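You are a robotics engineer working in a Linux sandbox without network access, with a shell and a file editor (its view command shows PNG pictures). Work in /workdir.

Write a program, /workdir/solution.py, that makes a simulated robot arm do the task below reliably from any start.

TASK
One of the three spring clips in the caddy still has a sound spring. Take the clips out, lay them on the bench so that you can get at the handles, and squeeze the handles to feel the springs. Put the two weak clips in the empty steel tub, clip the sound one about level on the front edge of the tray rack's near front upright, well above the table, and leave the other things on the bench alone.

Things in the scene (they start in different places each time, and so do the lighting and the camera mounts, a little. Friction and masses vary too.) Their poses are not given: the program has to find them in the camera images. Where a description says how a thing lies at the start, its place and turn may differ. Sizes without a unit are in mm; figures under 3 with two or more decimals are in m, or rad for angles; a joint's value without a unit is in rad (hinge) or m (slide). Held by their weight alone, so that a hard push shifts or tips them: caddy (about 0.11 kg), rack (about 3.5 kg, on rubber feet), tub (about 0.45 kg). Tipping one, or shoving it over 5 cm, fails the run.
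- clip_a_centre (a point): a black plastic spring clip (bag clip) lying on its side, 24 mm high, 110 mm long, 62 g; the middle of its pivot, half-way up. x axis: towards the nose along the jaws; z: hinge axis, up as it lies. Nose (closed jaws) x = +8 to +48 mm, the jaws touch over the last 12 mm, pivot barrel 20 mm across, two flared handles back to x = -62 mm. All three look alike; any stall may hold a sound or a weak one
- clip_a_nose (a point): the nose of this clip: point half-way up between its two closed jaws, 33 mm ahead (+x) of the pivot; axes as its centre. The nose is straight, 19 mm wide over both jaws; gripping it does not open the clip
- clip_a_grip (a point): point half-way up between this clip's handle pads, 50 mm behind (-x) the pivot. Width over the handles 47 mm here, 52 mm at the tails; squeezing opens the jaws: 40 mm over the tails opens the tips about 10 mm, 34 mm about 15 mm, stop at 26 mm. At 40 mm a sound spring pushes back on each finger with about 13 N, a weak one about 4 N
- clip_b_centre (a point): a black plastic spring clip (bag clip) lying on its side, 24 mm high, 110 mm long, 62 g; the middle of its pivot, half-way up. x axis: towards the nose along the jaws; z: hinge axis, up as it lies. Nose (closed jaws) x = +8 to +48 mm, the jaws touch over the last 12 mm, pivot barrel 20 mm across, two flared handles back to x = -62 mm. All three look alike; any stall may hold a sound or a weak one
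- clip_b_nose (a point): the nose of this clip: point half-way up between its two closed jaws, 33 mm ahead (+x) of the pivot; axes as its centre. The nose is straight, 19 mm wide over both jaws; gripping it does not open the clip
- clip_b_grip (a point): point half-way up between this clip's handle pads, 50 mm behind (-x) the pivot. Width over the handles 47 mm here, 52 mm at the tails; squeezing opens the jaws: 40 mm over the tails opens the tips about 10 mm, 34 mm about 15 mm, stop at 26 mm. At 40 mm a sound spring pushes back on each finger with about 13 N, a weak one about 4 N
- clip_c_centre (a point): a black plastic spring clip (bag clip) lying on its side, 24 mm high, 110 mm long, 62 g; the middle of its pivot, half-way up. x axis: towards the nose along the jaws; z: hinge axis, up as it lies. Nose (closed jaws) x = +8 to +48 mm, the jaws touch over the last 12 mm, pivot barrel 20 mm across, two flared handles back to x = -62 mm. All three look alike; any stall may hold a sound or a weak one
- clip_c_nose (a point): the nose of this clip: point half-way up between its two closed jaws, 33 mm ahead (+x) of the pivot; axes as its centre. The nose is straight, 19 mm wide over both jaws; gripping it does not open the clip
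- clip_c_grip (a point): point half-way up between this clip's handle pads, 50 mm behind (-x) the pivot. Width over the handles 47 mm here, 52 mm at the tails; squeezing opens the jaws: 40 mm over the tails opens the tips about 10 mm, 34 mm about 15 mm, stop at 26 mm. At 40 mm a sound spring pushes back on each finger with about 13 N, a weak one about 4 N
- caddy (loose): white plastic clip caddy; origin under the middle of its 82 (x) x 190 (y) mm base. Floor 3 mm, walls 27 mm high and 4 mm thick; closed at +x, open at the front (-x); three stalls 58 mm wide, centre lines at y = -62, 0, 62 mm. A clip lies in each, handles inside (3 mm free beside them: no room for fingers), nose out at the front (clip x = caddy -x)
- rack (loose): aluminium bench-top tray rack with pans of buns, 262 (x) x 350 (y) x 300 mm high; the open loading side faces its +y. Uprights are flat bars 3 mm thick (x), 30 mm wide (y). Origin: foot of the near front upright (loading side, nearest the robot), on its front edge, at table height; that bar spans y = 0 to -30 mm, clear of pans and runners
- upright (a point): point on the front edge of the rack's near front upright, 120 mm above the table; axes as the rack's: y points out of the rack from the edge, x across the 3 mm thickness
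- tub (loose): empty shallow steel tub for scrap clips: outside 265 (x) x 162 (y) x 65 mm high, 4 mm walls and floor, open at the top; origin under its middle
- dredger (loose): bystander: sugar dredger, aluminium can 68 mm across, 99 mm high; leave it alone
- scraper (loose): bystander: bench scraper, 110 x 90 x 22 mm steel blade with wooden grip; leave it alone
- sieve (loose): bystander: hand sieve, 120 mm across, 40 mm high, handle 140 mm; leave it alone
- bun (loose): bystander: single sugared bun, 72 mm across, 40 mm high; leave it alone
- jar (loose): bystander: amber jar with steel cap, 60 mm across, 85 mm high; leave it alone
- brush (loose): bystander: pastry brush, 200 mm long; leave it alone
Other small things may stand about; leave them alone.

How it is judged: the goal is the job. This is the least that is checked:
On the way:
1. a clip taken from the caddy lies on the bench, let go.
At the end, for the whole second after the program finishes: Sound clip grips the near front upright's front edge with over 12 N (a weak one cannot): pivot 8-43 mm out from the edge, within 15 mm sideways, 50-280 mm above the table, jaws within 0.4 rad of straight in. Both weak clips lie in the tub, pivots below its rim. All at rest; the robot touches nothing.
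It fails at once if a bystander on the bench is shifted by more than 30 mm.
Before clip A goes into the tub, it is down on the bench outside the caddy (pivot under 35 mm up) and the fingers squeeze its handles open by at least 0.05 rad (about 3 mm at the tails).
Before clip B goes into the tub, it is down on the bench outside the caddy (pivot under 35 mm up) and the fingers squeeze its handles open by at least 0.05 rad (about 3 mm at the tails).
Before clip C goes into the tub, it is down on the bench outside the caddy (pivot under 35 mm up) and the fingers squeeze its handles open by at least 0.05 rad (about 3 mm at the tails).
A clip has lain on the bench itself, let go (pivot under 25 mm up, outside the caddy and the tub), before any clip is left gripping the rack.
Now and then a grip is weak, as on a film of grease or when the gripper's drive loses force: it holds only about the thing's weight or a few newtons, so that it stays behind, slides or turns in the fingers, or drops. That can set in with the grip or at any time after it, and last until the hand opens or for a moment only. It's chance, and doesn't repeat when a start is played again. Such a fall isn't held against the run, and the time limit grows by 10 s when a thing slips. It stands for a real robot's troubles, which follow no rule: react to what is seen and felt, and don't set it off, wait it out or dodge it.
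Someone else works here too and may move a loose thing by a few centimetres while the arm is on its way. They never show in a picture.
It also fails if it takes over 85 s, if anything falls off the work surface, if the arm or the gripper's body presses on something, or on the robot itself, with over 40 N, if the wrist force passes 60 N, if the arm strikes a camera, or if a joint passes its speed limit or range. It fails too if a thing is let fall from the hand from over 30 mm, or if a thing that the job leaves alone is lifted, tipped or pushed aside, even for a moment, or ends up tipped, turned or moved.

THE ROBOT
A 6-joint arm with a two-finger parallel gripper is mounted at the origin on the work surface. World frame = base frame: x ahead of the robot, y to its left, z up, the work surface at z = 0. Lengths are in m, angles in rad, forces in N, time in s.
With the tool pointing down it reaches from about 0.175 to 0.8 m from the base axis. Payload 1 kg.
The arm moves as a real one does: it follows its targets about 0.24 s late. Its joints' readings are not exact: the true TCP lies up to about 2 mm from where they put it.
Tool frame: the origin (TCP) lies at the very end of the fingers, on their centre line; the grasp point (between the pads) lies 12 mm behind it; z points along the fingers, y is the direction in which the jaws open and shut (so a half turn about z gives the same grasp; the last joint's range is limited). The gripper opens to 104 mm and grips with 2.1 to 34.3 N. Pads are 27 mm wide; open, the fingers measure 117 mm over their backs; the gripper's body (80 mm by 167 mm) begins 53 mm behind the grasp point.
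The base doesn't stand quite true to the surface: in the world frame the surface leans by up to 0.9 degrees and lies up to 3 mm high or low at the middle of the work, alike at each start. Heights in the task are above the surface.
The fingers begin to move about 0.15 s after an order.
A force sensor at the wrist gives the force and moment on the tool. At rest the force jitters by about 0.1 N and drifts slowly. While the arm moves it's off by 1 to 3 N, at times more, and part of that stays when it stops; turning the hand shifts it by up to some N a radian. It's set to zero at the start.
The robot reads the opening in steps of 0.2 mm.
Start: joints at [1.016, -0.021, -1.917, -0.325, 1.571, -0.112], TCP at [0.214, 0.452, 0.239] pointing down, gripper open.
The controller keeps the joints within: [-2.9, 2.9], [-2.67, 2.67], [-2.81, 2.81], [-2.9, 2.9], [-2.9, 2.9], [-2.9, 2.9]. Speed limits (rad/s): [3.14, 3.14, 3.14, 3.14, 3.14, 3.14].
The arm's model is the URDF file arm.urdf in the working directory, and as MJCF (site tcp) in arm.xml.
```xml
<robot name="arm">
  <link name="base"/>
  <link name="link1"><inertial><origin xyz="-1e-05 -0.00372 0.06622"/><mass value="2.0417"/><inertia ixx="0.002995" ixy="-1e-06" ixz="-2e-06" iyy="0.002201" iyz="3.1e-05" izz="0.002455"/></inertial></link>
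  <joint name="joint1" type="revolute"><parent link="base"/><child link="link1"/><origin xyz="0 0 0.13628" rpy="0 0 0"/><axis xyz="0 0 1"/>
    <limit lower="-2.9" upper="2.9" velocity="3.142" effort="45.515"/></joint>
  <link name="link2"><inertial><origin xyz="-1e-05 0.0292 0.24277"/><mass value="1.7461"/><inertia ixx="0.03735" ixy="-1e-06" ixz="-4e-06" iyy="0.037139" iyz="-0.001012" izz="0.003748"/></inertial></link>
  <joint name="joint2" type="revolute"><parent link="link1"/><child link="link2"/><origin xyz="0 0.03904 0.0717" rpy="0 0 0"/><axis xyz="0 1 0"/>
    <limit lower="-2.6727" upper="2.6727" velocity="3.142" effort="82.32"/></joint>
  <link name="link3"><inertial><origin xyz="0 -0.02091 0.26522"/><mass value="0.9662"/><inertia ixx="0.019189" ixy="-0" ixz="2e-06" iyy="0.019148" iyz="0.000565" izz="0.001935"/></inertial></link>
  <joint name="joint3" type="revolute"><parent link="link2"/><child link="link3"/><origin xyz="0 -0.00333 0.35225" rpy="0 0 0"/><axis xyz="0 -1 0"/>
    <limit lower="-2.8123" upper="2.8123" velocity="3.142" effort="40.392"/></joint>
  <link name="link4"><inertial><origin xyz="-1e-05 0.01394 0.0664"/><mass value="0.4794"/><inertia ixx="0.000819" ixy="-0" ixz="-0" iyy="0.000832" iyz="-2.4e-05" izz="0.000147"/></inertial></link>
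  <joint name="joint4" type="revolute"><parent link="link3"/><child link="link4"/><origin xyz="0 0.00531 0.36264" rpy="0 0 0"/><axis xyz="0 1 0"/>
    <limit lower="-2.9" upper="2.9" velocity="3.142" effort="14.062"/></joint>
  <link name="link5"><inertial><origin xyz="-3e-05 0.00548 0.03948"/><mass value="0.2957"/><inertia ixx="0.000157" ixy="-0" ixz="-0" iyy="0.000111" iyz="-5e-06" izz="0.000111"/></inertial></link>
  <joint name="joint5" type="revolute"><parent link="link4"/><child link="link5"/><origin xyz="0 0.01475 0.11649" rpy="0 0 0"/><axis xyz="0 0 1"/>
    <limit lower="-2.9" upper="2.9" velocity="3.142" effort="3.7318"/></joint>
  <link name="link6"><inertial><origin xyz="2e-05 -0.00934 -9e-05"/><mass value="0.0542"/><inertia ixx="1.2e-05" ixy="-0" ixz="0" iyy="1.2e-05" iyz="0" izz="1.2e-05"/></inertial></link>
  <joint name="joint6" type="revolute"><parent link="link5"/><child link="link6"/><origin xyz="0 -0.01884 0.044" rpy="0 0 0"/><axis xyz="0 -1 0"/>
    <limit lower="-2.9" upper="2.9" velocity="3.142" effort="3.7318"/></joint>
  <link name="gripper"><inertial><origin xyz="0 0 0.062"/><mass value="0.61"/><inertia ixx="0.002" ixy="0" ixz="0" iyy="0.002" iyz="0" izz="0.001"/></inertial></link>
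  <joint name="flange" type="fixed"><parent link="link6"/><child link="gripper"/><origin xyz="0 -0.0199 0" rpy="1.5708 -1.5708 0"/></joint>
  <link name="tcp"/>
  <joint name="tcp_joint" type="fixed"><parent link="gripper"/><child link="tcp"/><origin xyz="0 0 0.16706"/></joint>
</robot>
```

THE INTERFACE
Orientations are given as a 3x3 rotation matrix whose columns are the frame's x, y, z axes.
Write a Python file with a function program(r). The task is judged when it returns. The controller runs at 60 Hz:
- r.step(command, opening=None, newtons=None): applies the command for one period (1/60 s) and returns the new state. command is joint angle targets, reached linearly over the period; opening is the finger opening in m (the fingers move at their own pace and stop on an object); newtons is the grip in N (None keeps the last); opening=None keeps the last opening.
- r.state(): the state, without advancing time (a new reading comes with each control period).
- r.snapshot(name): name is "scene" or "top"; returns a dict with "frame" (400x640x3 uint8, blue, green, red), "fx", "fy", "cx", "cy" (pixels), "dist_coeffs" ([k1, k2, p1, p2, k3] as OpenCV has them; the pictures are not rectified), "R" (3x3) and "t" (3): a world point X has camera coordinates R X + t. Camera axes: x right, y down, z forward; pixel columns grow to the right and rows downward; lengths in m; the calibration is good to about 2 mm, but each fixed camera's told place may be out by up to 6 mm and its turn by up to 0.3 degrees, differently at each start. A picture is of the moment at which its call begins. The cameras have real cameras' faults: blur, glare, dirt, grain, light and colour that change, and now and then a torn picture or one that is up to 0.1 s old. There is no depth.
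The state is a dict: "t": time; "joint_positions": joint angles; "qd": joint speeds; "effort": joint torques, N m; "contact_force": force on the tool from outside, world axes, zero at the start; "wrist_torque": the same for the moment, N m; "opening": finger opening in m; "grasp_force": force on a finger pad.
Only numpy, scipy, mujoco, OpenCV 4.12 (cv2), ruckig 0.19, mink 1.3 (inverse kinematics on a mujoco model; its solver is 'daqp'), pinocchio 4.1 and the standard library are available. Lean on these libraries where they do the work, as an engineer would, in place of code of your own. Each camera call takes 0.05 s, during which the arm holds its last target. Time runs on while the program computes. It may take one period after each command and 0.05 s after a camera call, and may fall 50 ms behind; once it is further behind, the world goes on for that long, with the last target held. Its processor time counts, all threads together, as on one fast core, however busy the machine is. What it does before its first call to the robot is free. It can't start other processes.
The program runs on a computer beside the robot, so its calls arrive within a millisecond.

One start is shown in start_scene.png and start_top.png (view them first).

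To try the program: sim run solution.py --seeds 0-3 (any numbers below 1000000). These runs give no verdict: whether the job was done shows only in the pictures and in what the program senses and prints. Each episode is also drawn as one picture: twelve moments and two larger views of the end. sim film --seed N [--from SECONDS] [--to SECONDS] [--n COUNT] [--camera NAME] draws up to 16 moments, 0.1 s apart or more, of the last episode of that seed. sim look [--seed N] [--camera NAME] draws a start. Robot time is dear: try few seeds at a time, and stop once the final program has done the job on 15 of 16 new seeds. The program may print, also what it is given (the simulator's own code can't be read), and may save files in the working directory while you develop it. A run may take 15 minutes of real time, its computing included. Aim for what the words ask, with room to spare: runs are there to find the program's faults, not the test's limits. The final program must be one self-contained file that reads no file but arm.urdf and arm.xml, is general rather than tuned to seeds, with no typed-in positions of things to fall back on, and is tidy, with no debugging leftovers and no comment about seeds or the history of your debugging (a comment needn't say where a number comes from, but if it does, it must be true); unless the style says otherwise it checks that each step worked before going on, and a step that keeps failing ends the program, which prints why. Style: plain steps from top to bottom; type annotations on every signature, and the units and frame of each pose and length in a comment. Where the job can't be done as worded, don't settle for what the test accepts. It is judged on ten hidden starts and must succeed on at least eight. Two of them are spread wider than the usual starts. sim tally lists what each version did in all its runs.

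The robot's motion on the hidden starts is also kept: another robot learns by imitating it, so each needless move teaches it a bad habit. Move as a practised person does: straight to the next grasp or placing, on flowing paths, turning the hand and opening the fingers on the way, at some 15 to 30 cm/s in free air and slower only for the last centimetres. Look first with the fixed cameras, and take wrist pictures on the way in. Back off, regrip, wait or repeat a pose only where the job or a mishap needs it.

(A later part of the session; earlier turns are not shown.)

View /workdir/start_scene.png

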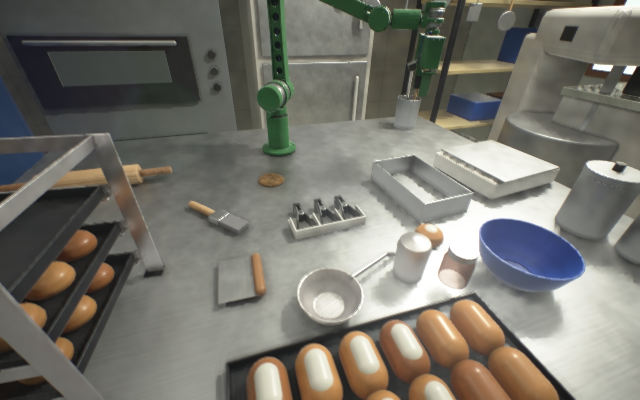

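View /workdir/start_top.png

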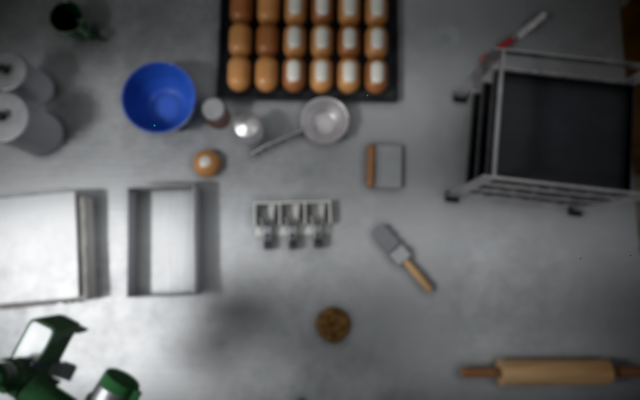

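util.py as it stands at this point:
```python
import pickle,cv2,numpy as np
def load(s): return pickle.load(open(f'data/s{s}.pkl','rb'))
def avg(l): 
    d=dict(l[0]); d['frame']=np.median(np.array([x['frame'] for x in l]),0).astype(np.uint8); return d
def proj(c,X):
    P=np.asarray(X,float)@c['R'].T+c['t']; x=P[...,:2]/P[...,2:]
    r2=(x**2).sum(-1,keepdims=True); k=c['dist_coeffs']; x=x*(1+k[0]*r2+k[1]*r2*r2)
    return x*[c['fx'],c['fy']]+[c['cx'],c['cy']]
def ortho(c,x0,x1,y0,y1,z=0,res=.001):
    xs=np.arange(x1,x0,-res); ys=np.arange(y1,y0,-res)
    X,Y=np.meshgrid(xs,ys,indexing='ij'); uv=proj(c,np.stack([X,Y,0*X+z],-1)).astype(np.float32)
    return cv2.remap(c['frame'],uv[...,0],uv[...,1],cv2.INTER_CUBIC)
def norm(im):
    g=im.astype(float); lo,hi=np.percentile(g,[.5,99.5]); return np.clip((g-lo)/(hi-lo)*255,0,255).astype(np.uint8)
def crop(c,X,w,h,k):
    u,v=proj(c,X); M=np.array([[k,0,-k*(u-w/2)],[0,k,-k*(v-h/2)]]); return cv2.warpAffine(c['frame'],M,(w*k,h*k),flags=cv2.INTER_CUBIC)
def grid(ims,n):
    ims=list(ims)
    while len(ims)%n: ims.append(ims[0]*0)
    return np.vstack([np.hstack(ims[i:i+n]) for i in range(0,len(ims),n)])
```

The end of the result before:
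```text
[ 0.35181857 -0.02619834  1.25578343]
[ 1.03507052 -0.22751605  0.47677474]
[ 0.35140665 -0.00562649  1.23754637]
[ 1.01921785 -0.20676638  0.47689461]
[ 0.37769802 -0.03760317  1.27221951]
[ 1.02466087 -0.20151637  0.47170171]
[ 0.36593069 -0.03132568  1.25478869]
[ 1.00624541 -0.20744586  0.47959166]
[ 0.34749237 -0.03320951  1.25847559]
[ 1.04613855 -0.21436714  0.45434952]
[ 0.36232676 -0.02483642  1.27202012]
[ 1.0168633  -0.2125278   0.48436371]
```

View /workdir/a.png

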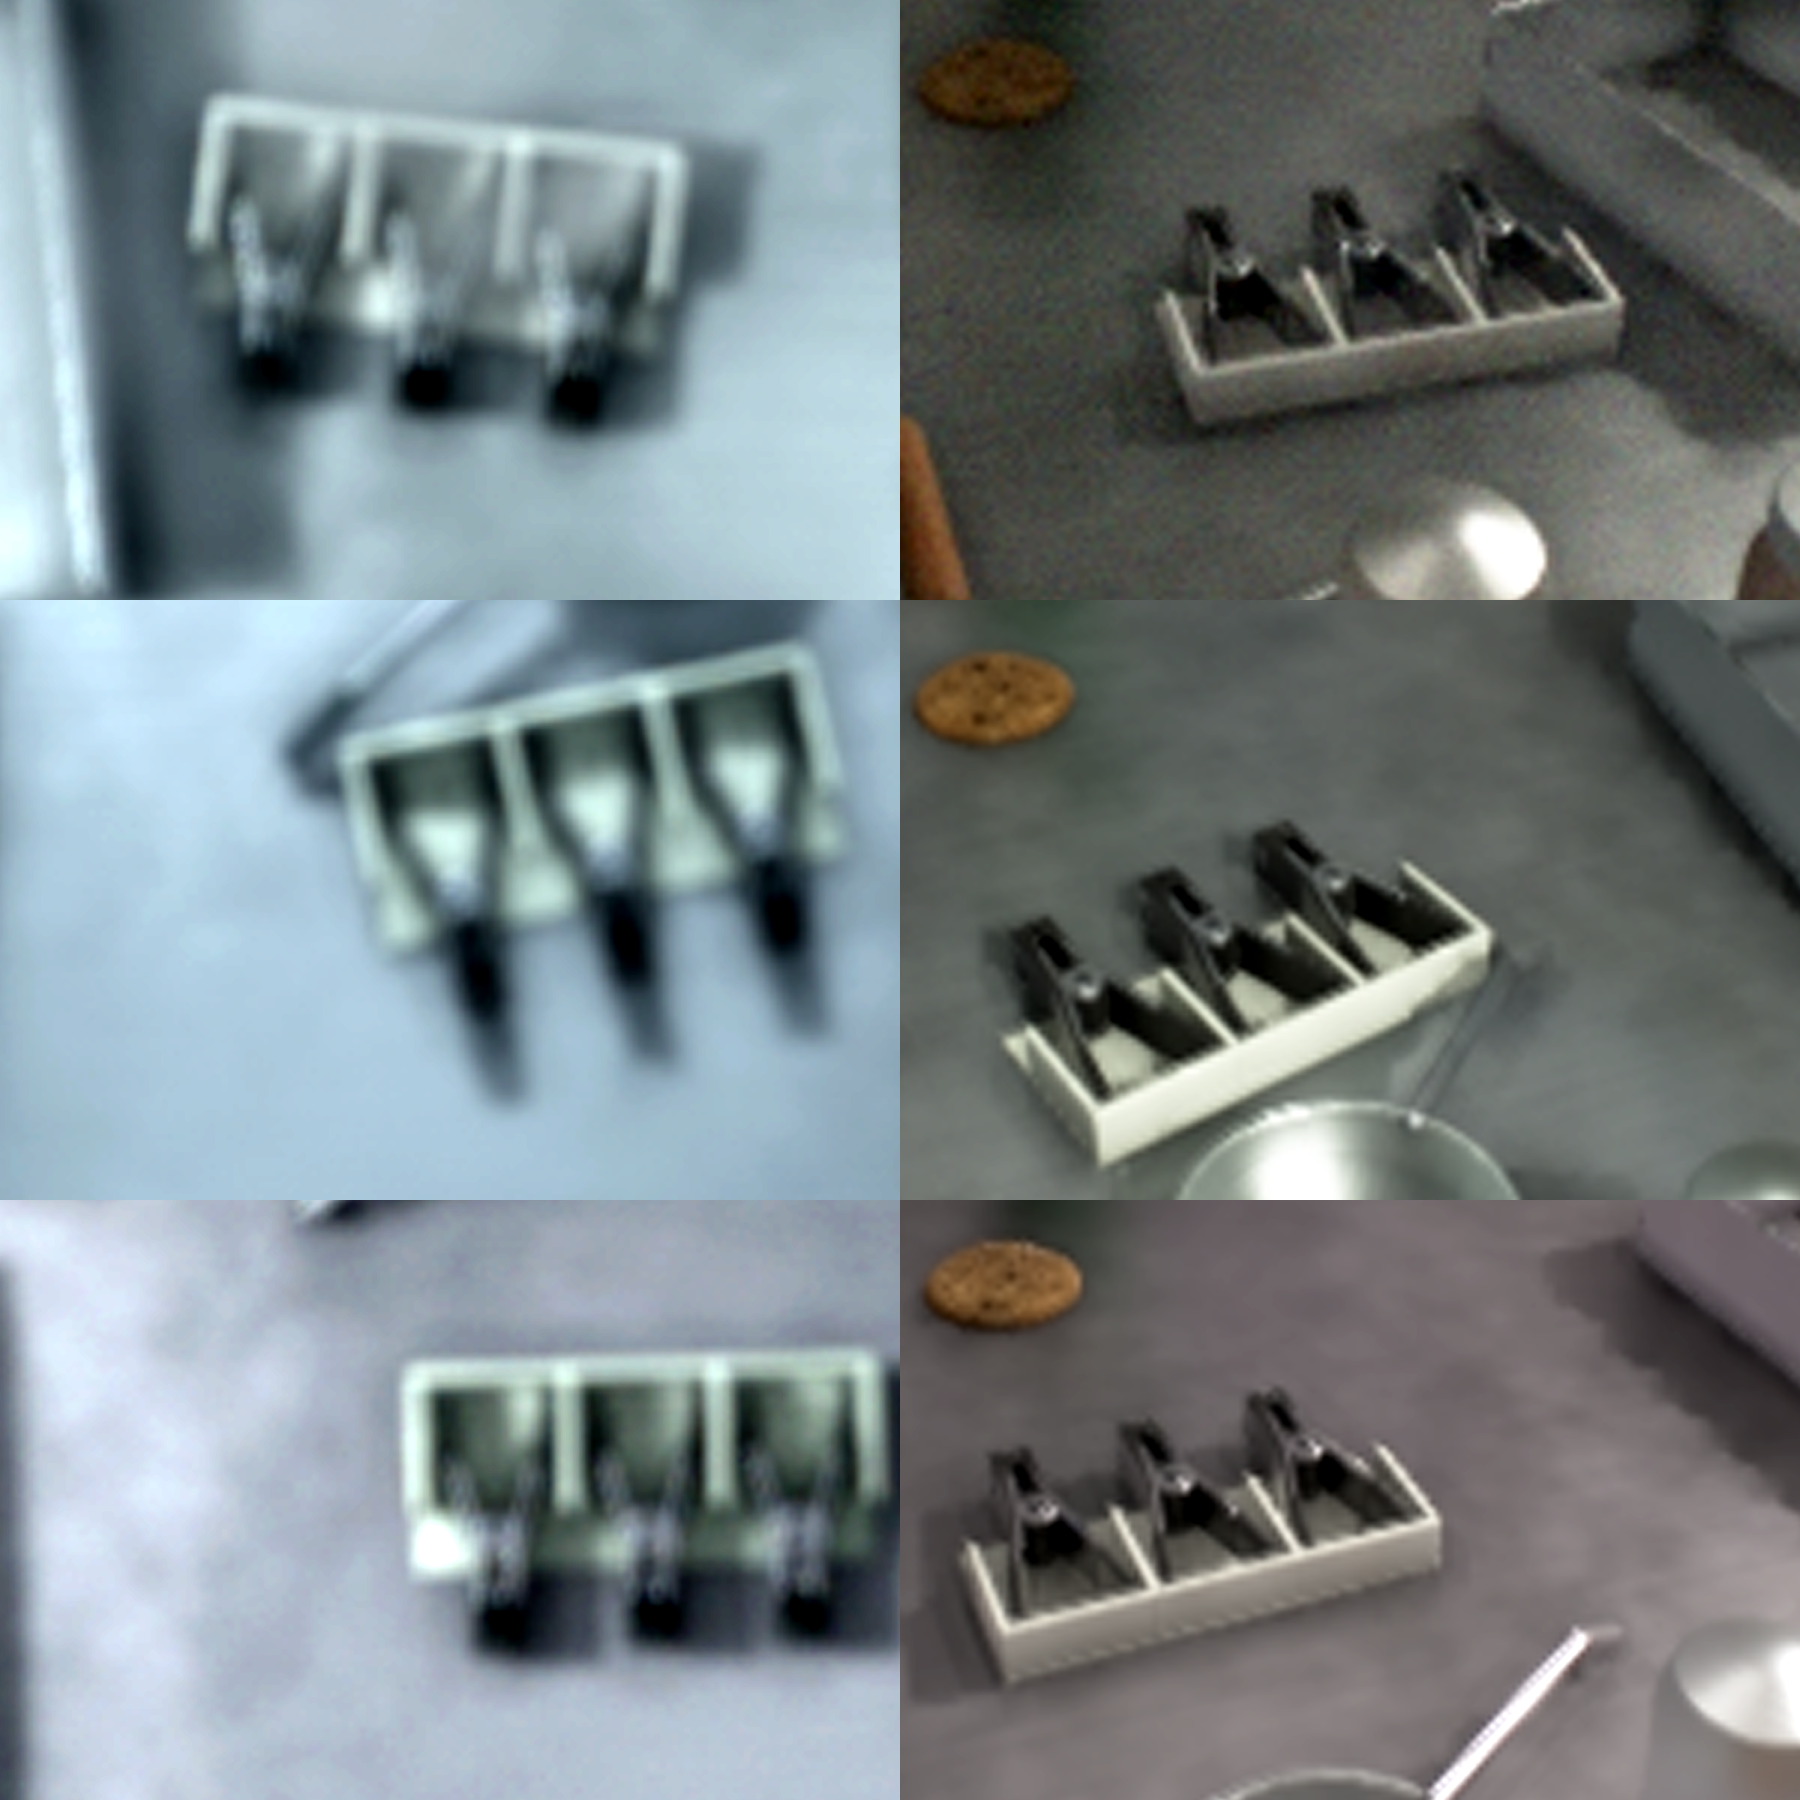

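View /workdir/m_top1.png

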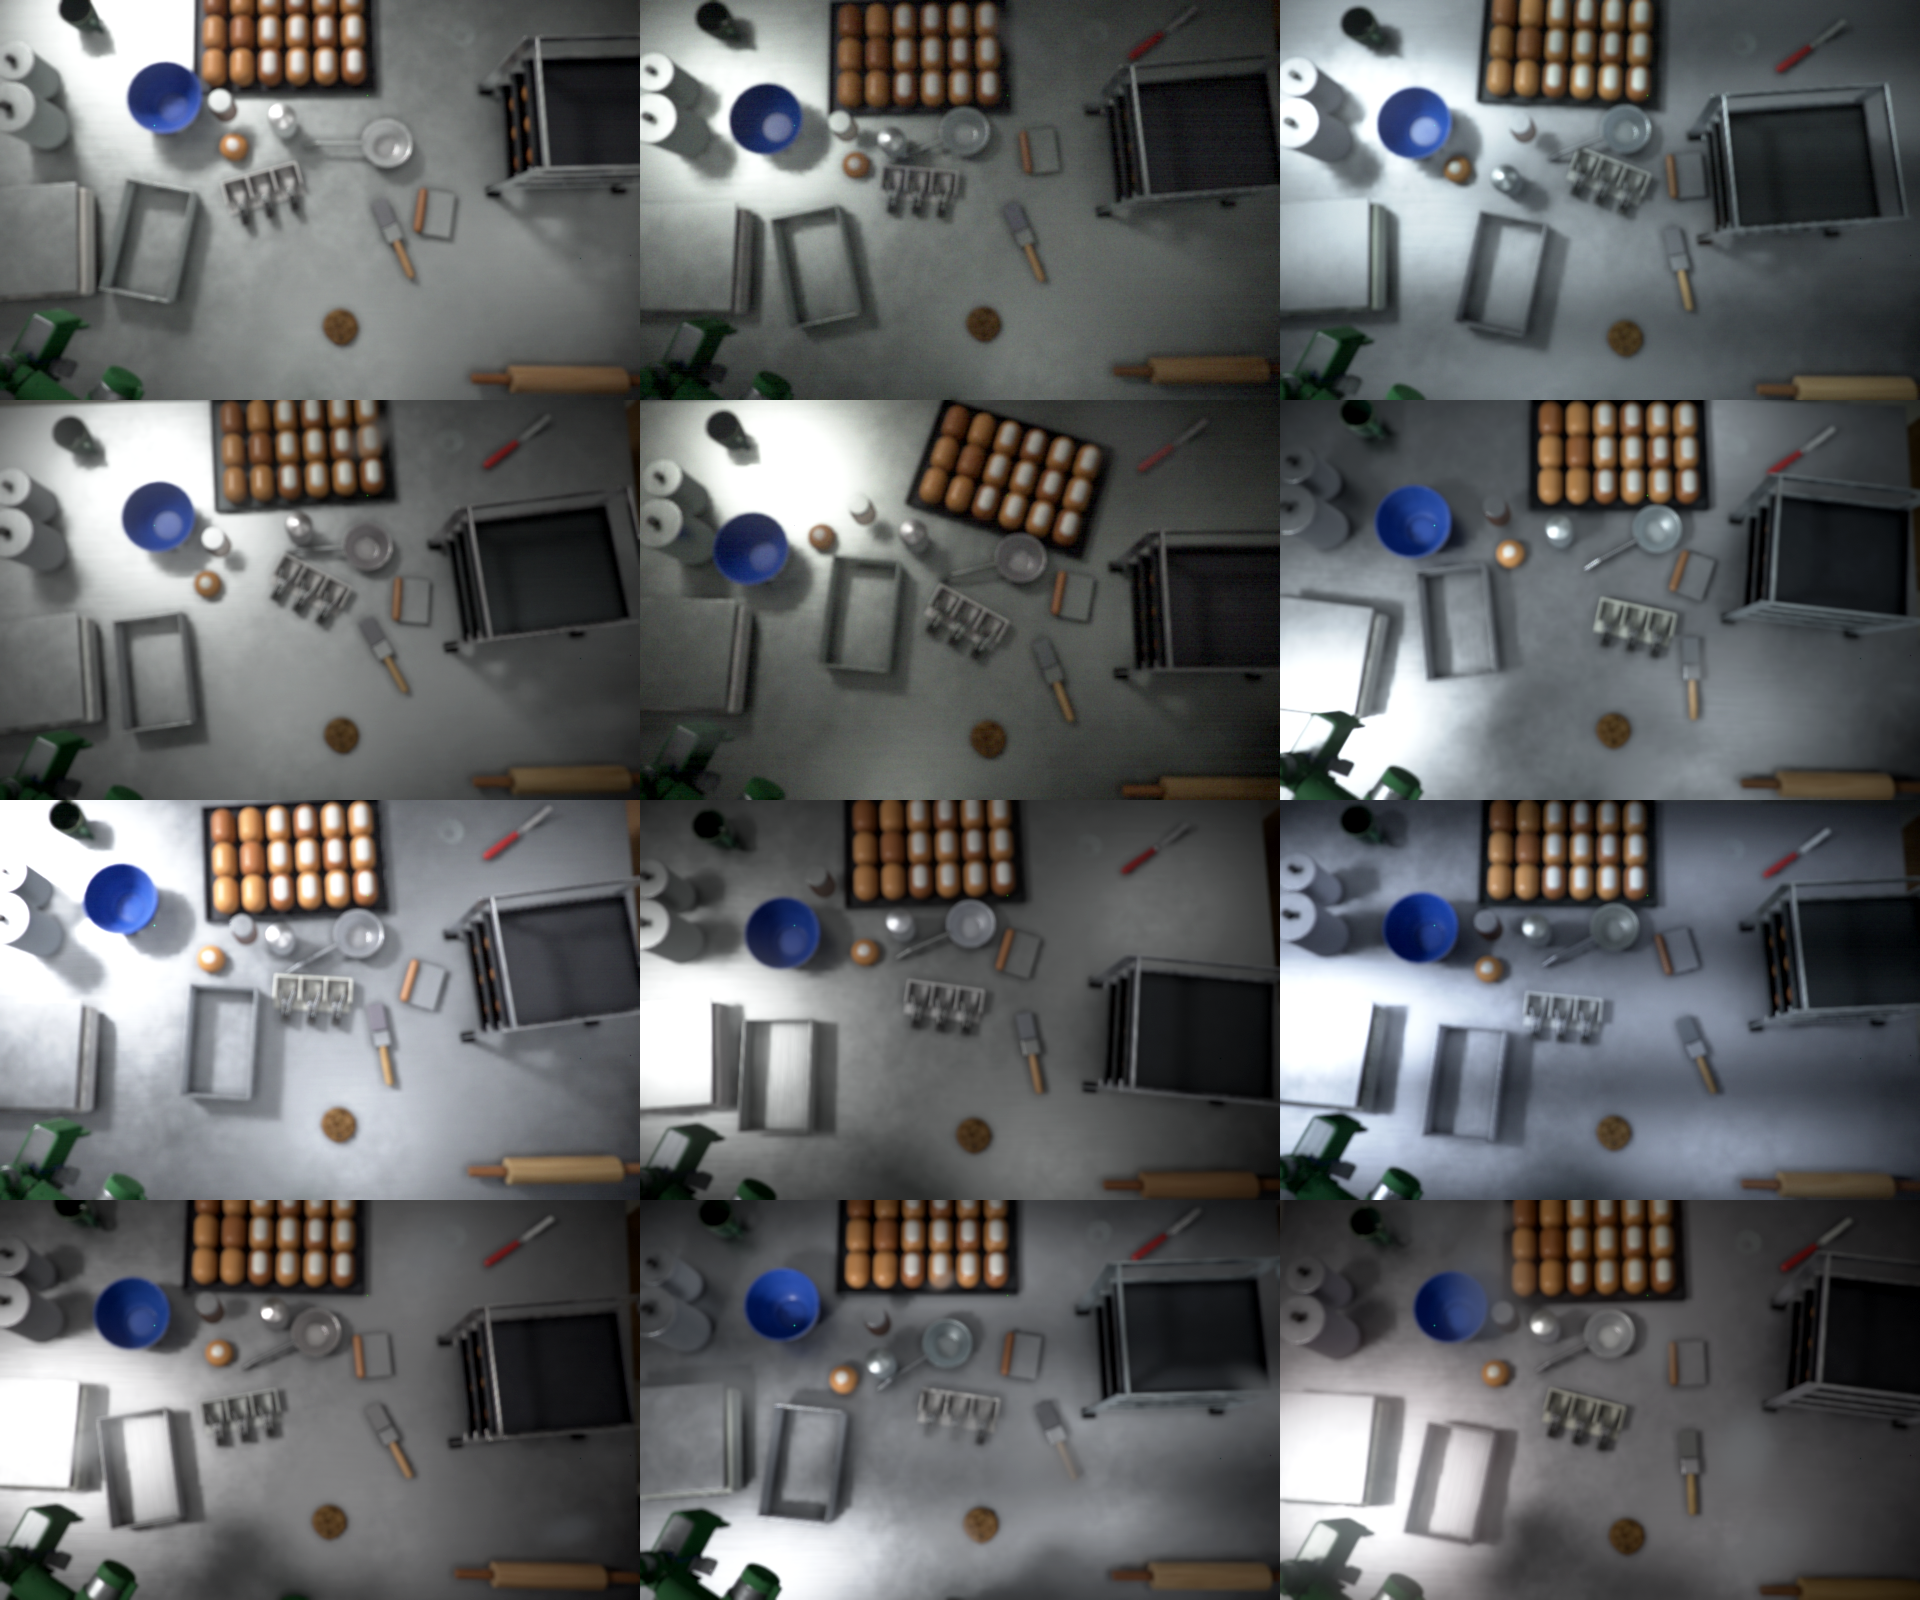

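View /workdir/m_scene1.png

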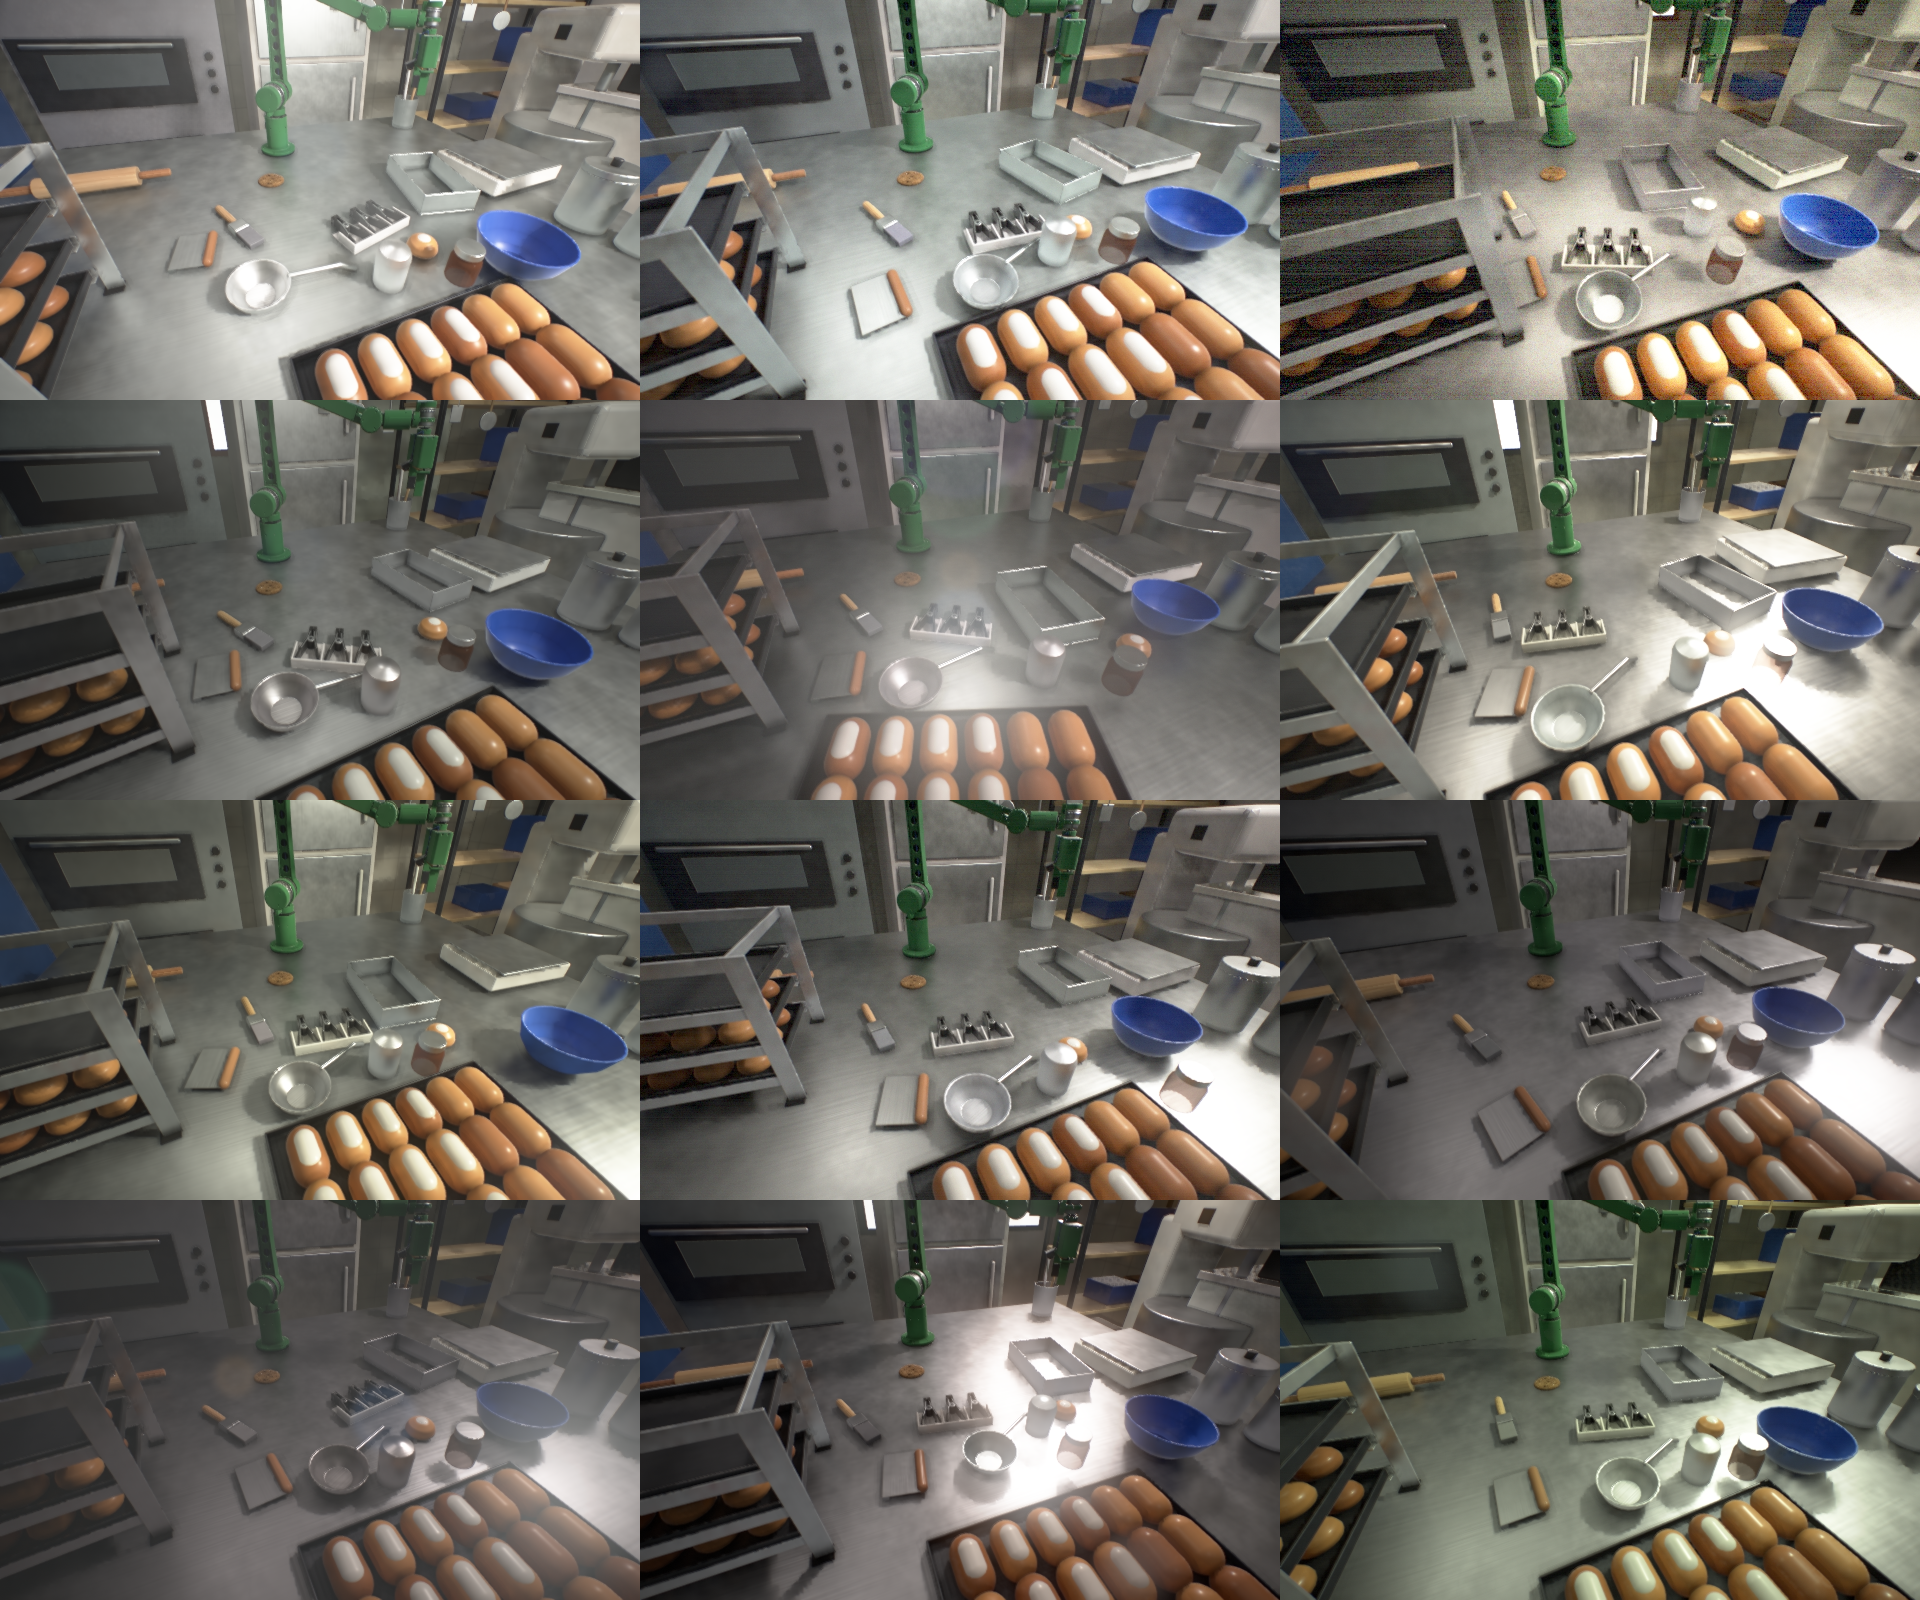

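```bash
cd /workdir; python -c "
from util import *
ims=[]
for s in (17,19,12,3):
    d=load(s)
    t=avg(d['top'])['frame']; sc=avg(d['scene'])['frame']
    g=lambda im:(255*(norm(im)/255.)**.7).astype(np.uint8)
    ims.append(g(cv2.resize(t[20:320,370:640],None,fx=3,fy=3,interpolation=cv2.INTER_CUBIC)))
    ims.append(g(cv2.resize(sc[100:400,0:270],None,fx=3,fy=3,interpolation=cv2.INTER_CUBIC)))
cv2.imwrite('a.png',grid(ims[:4],2))
cv2.imwrite('b.png',grid(ims[4:],2))
"
```

View /workdir/a.png

View /workdir/b.png

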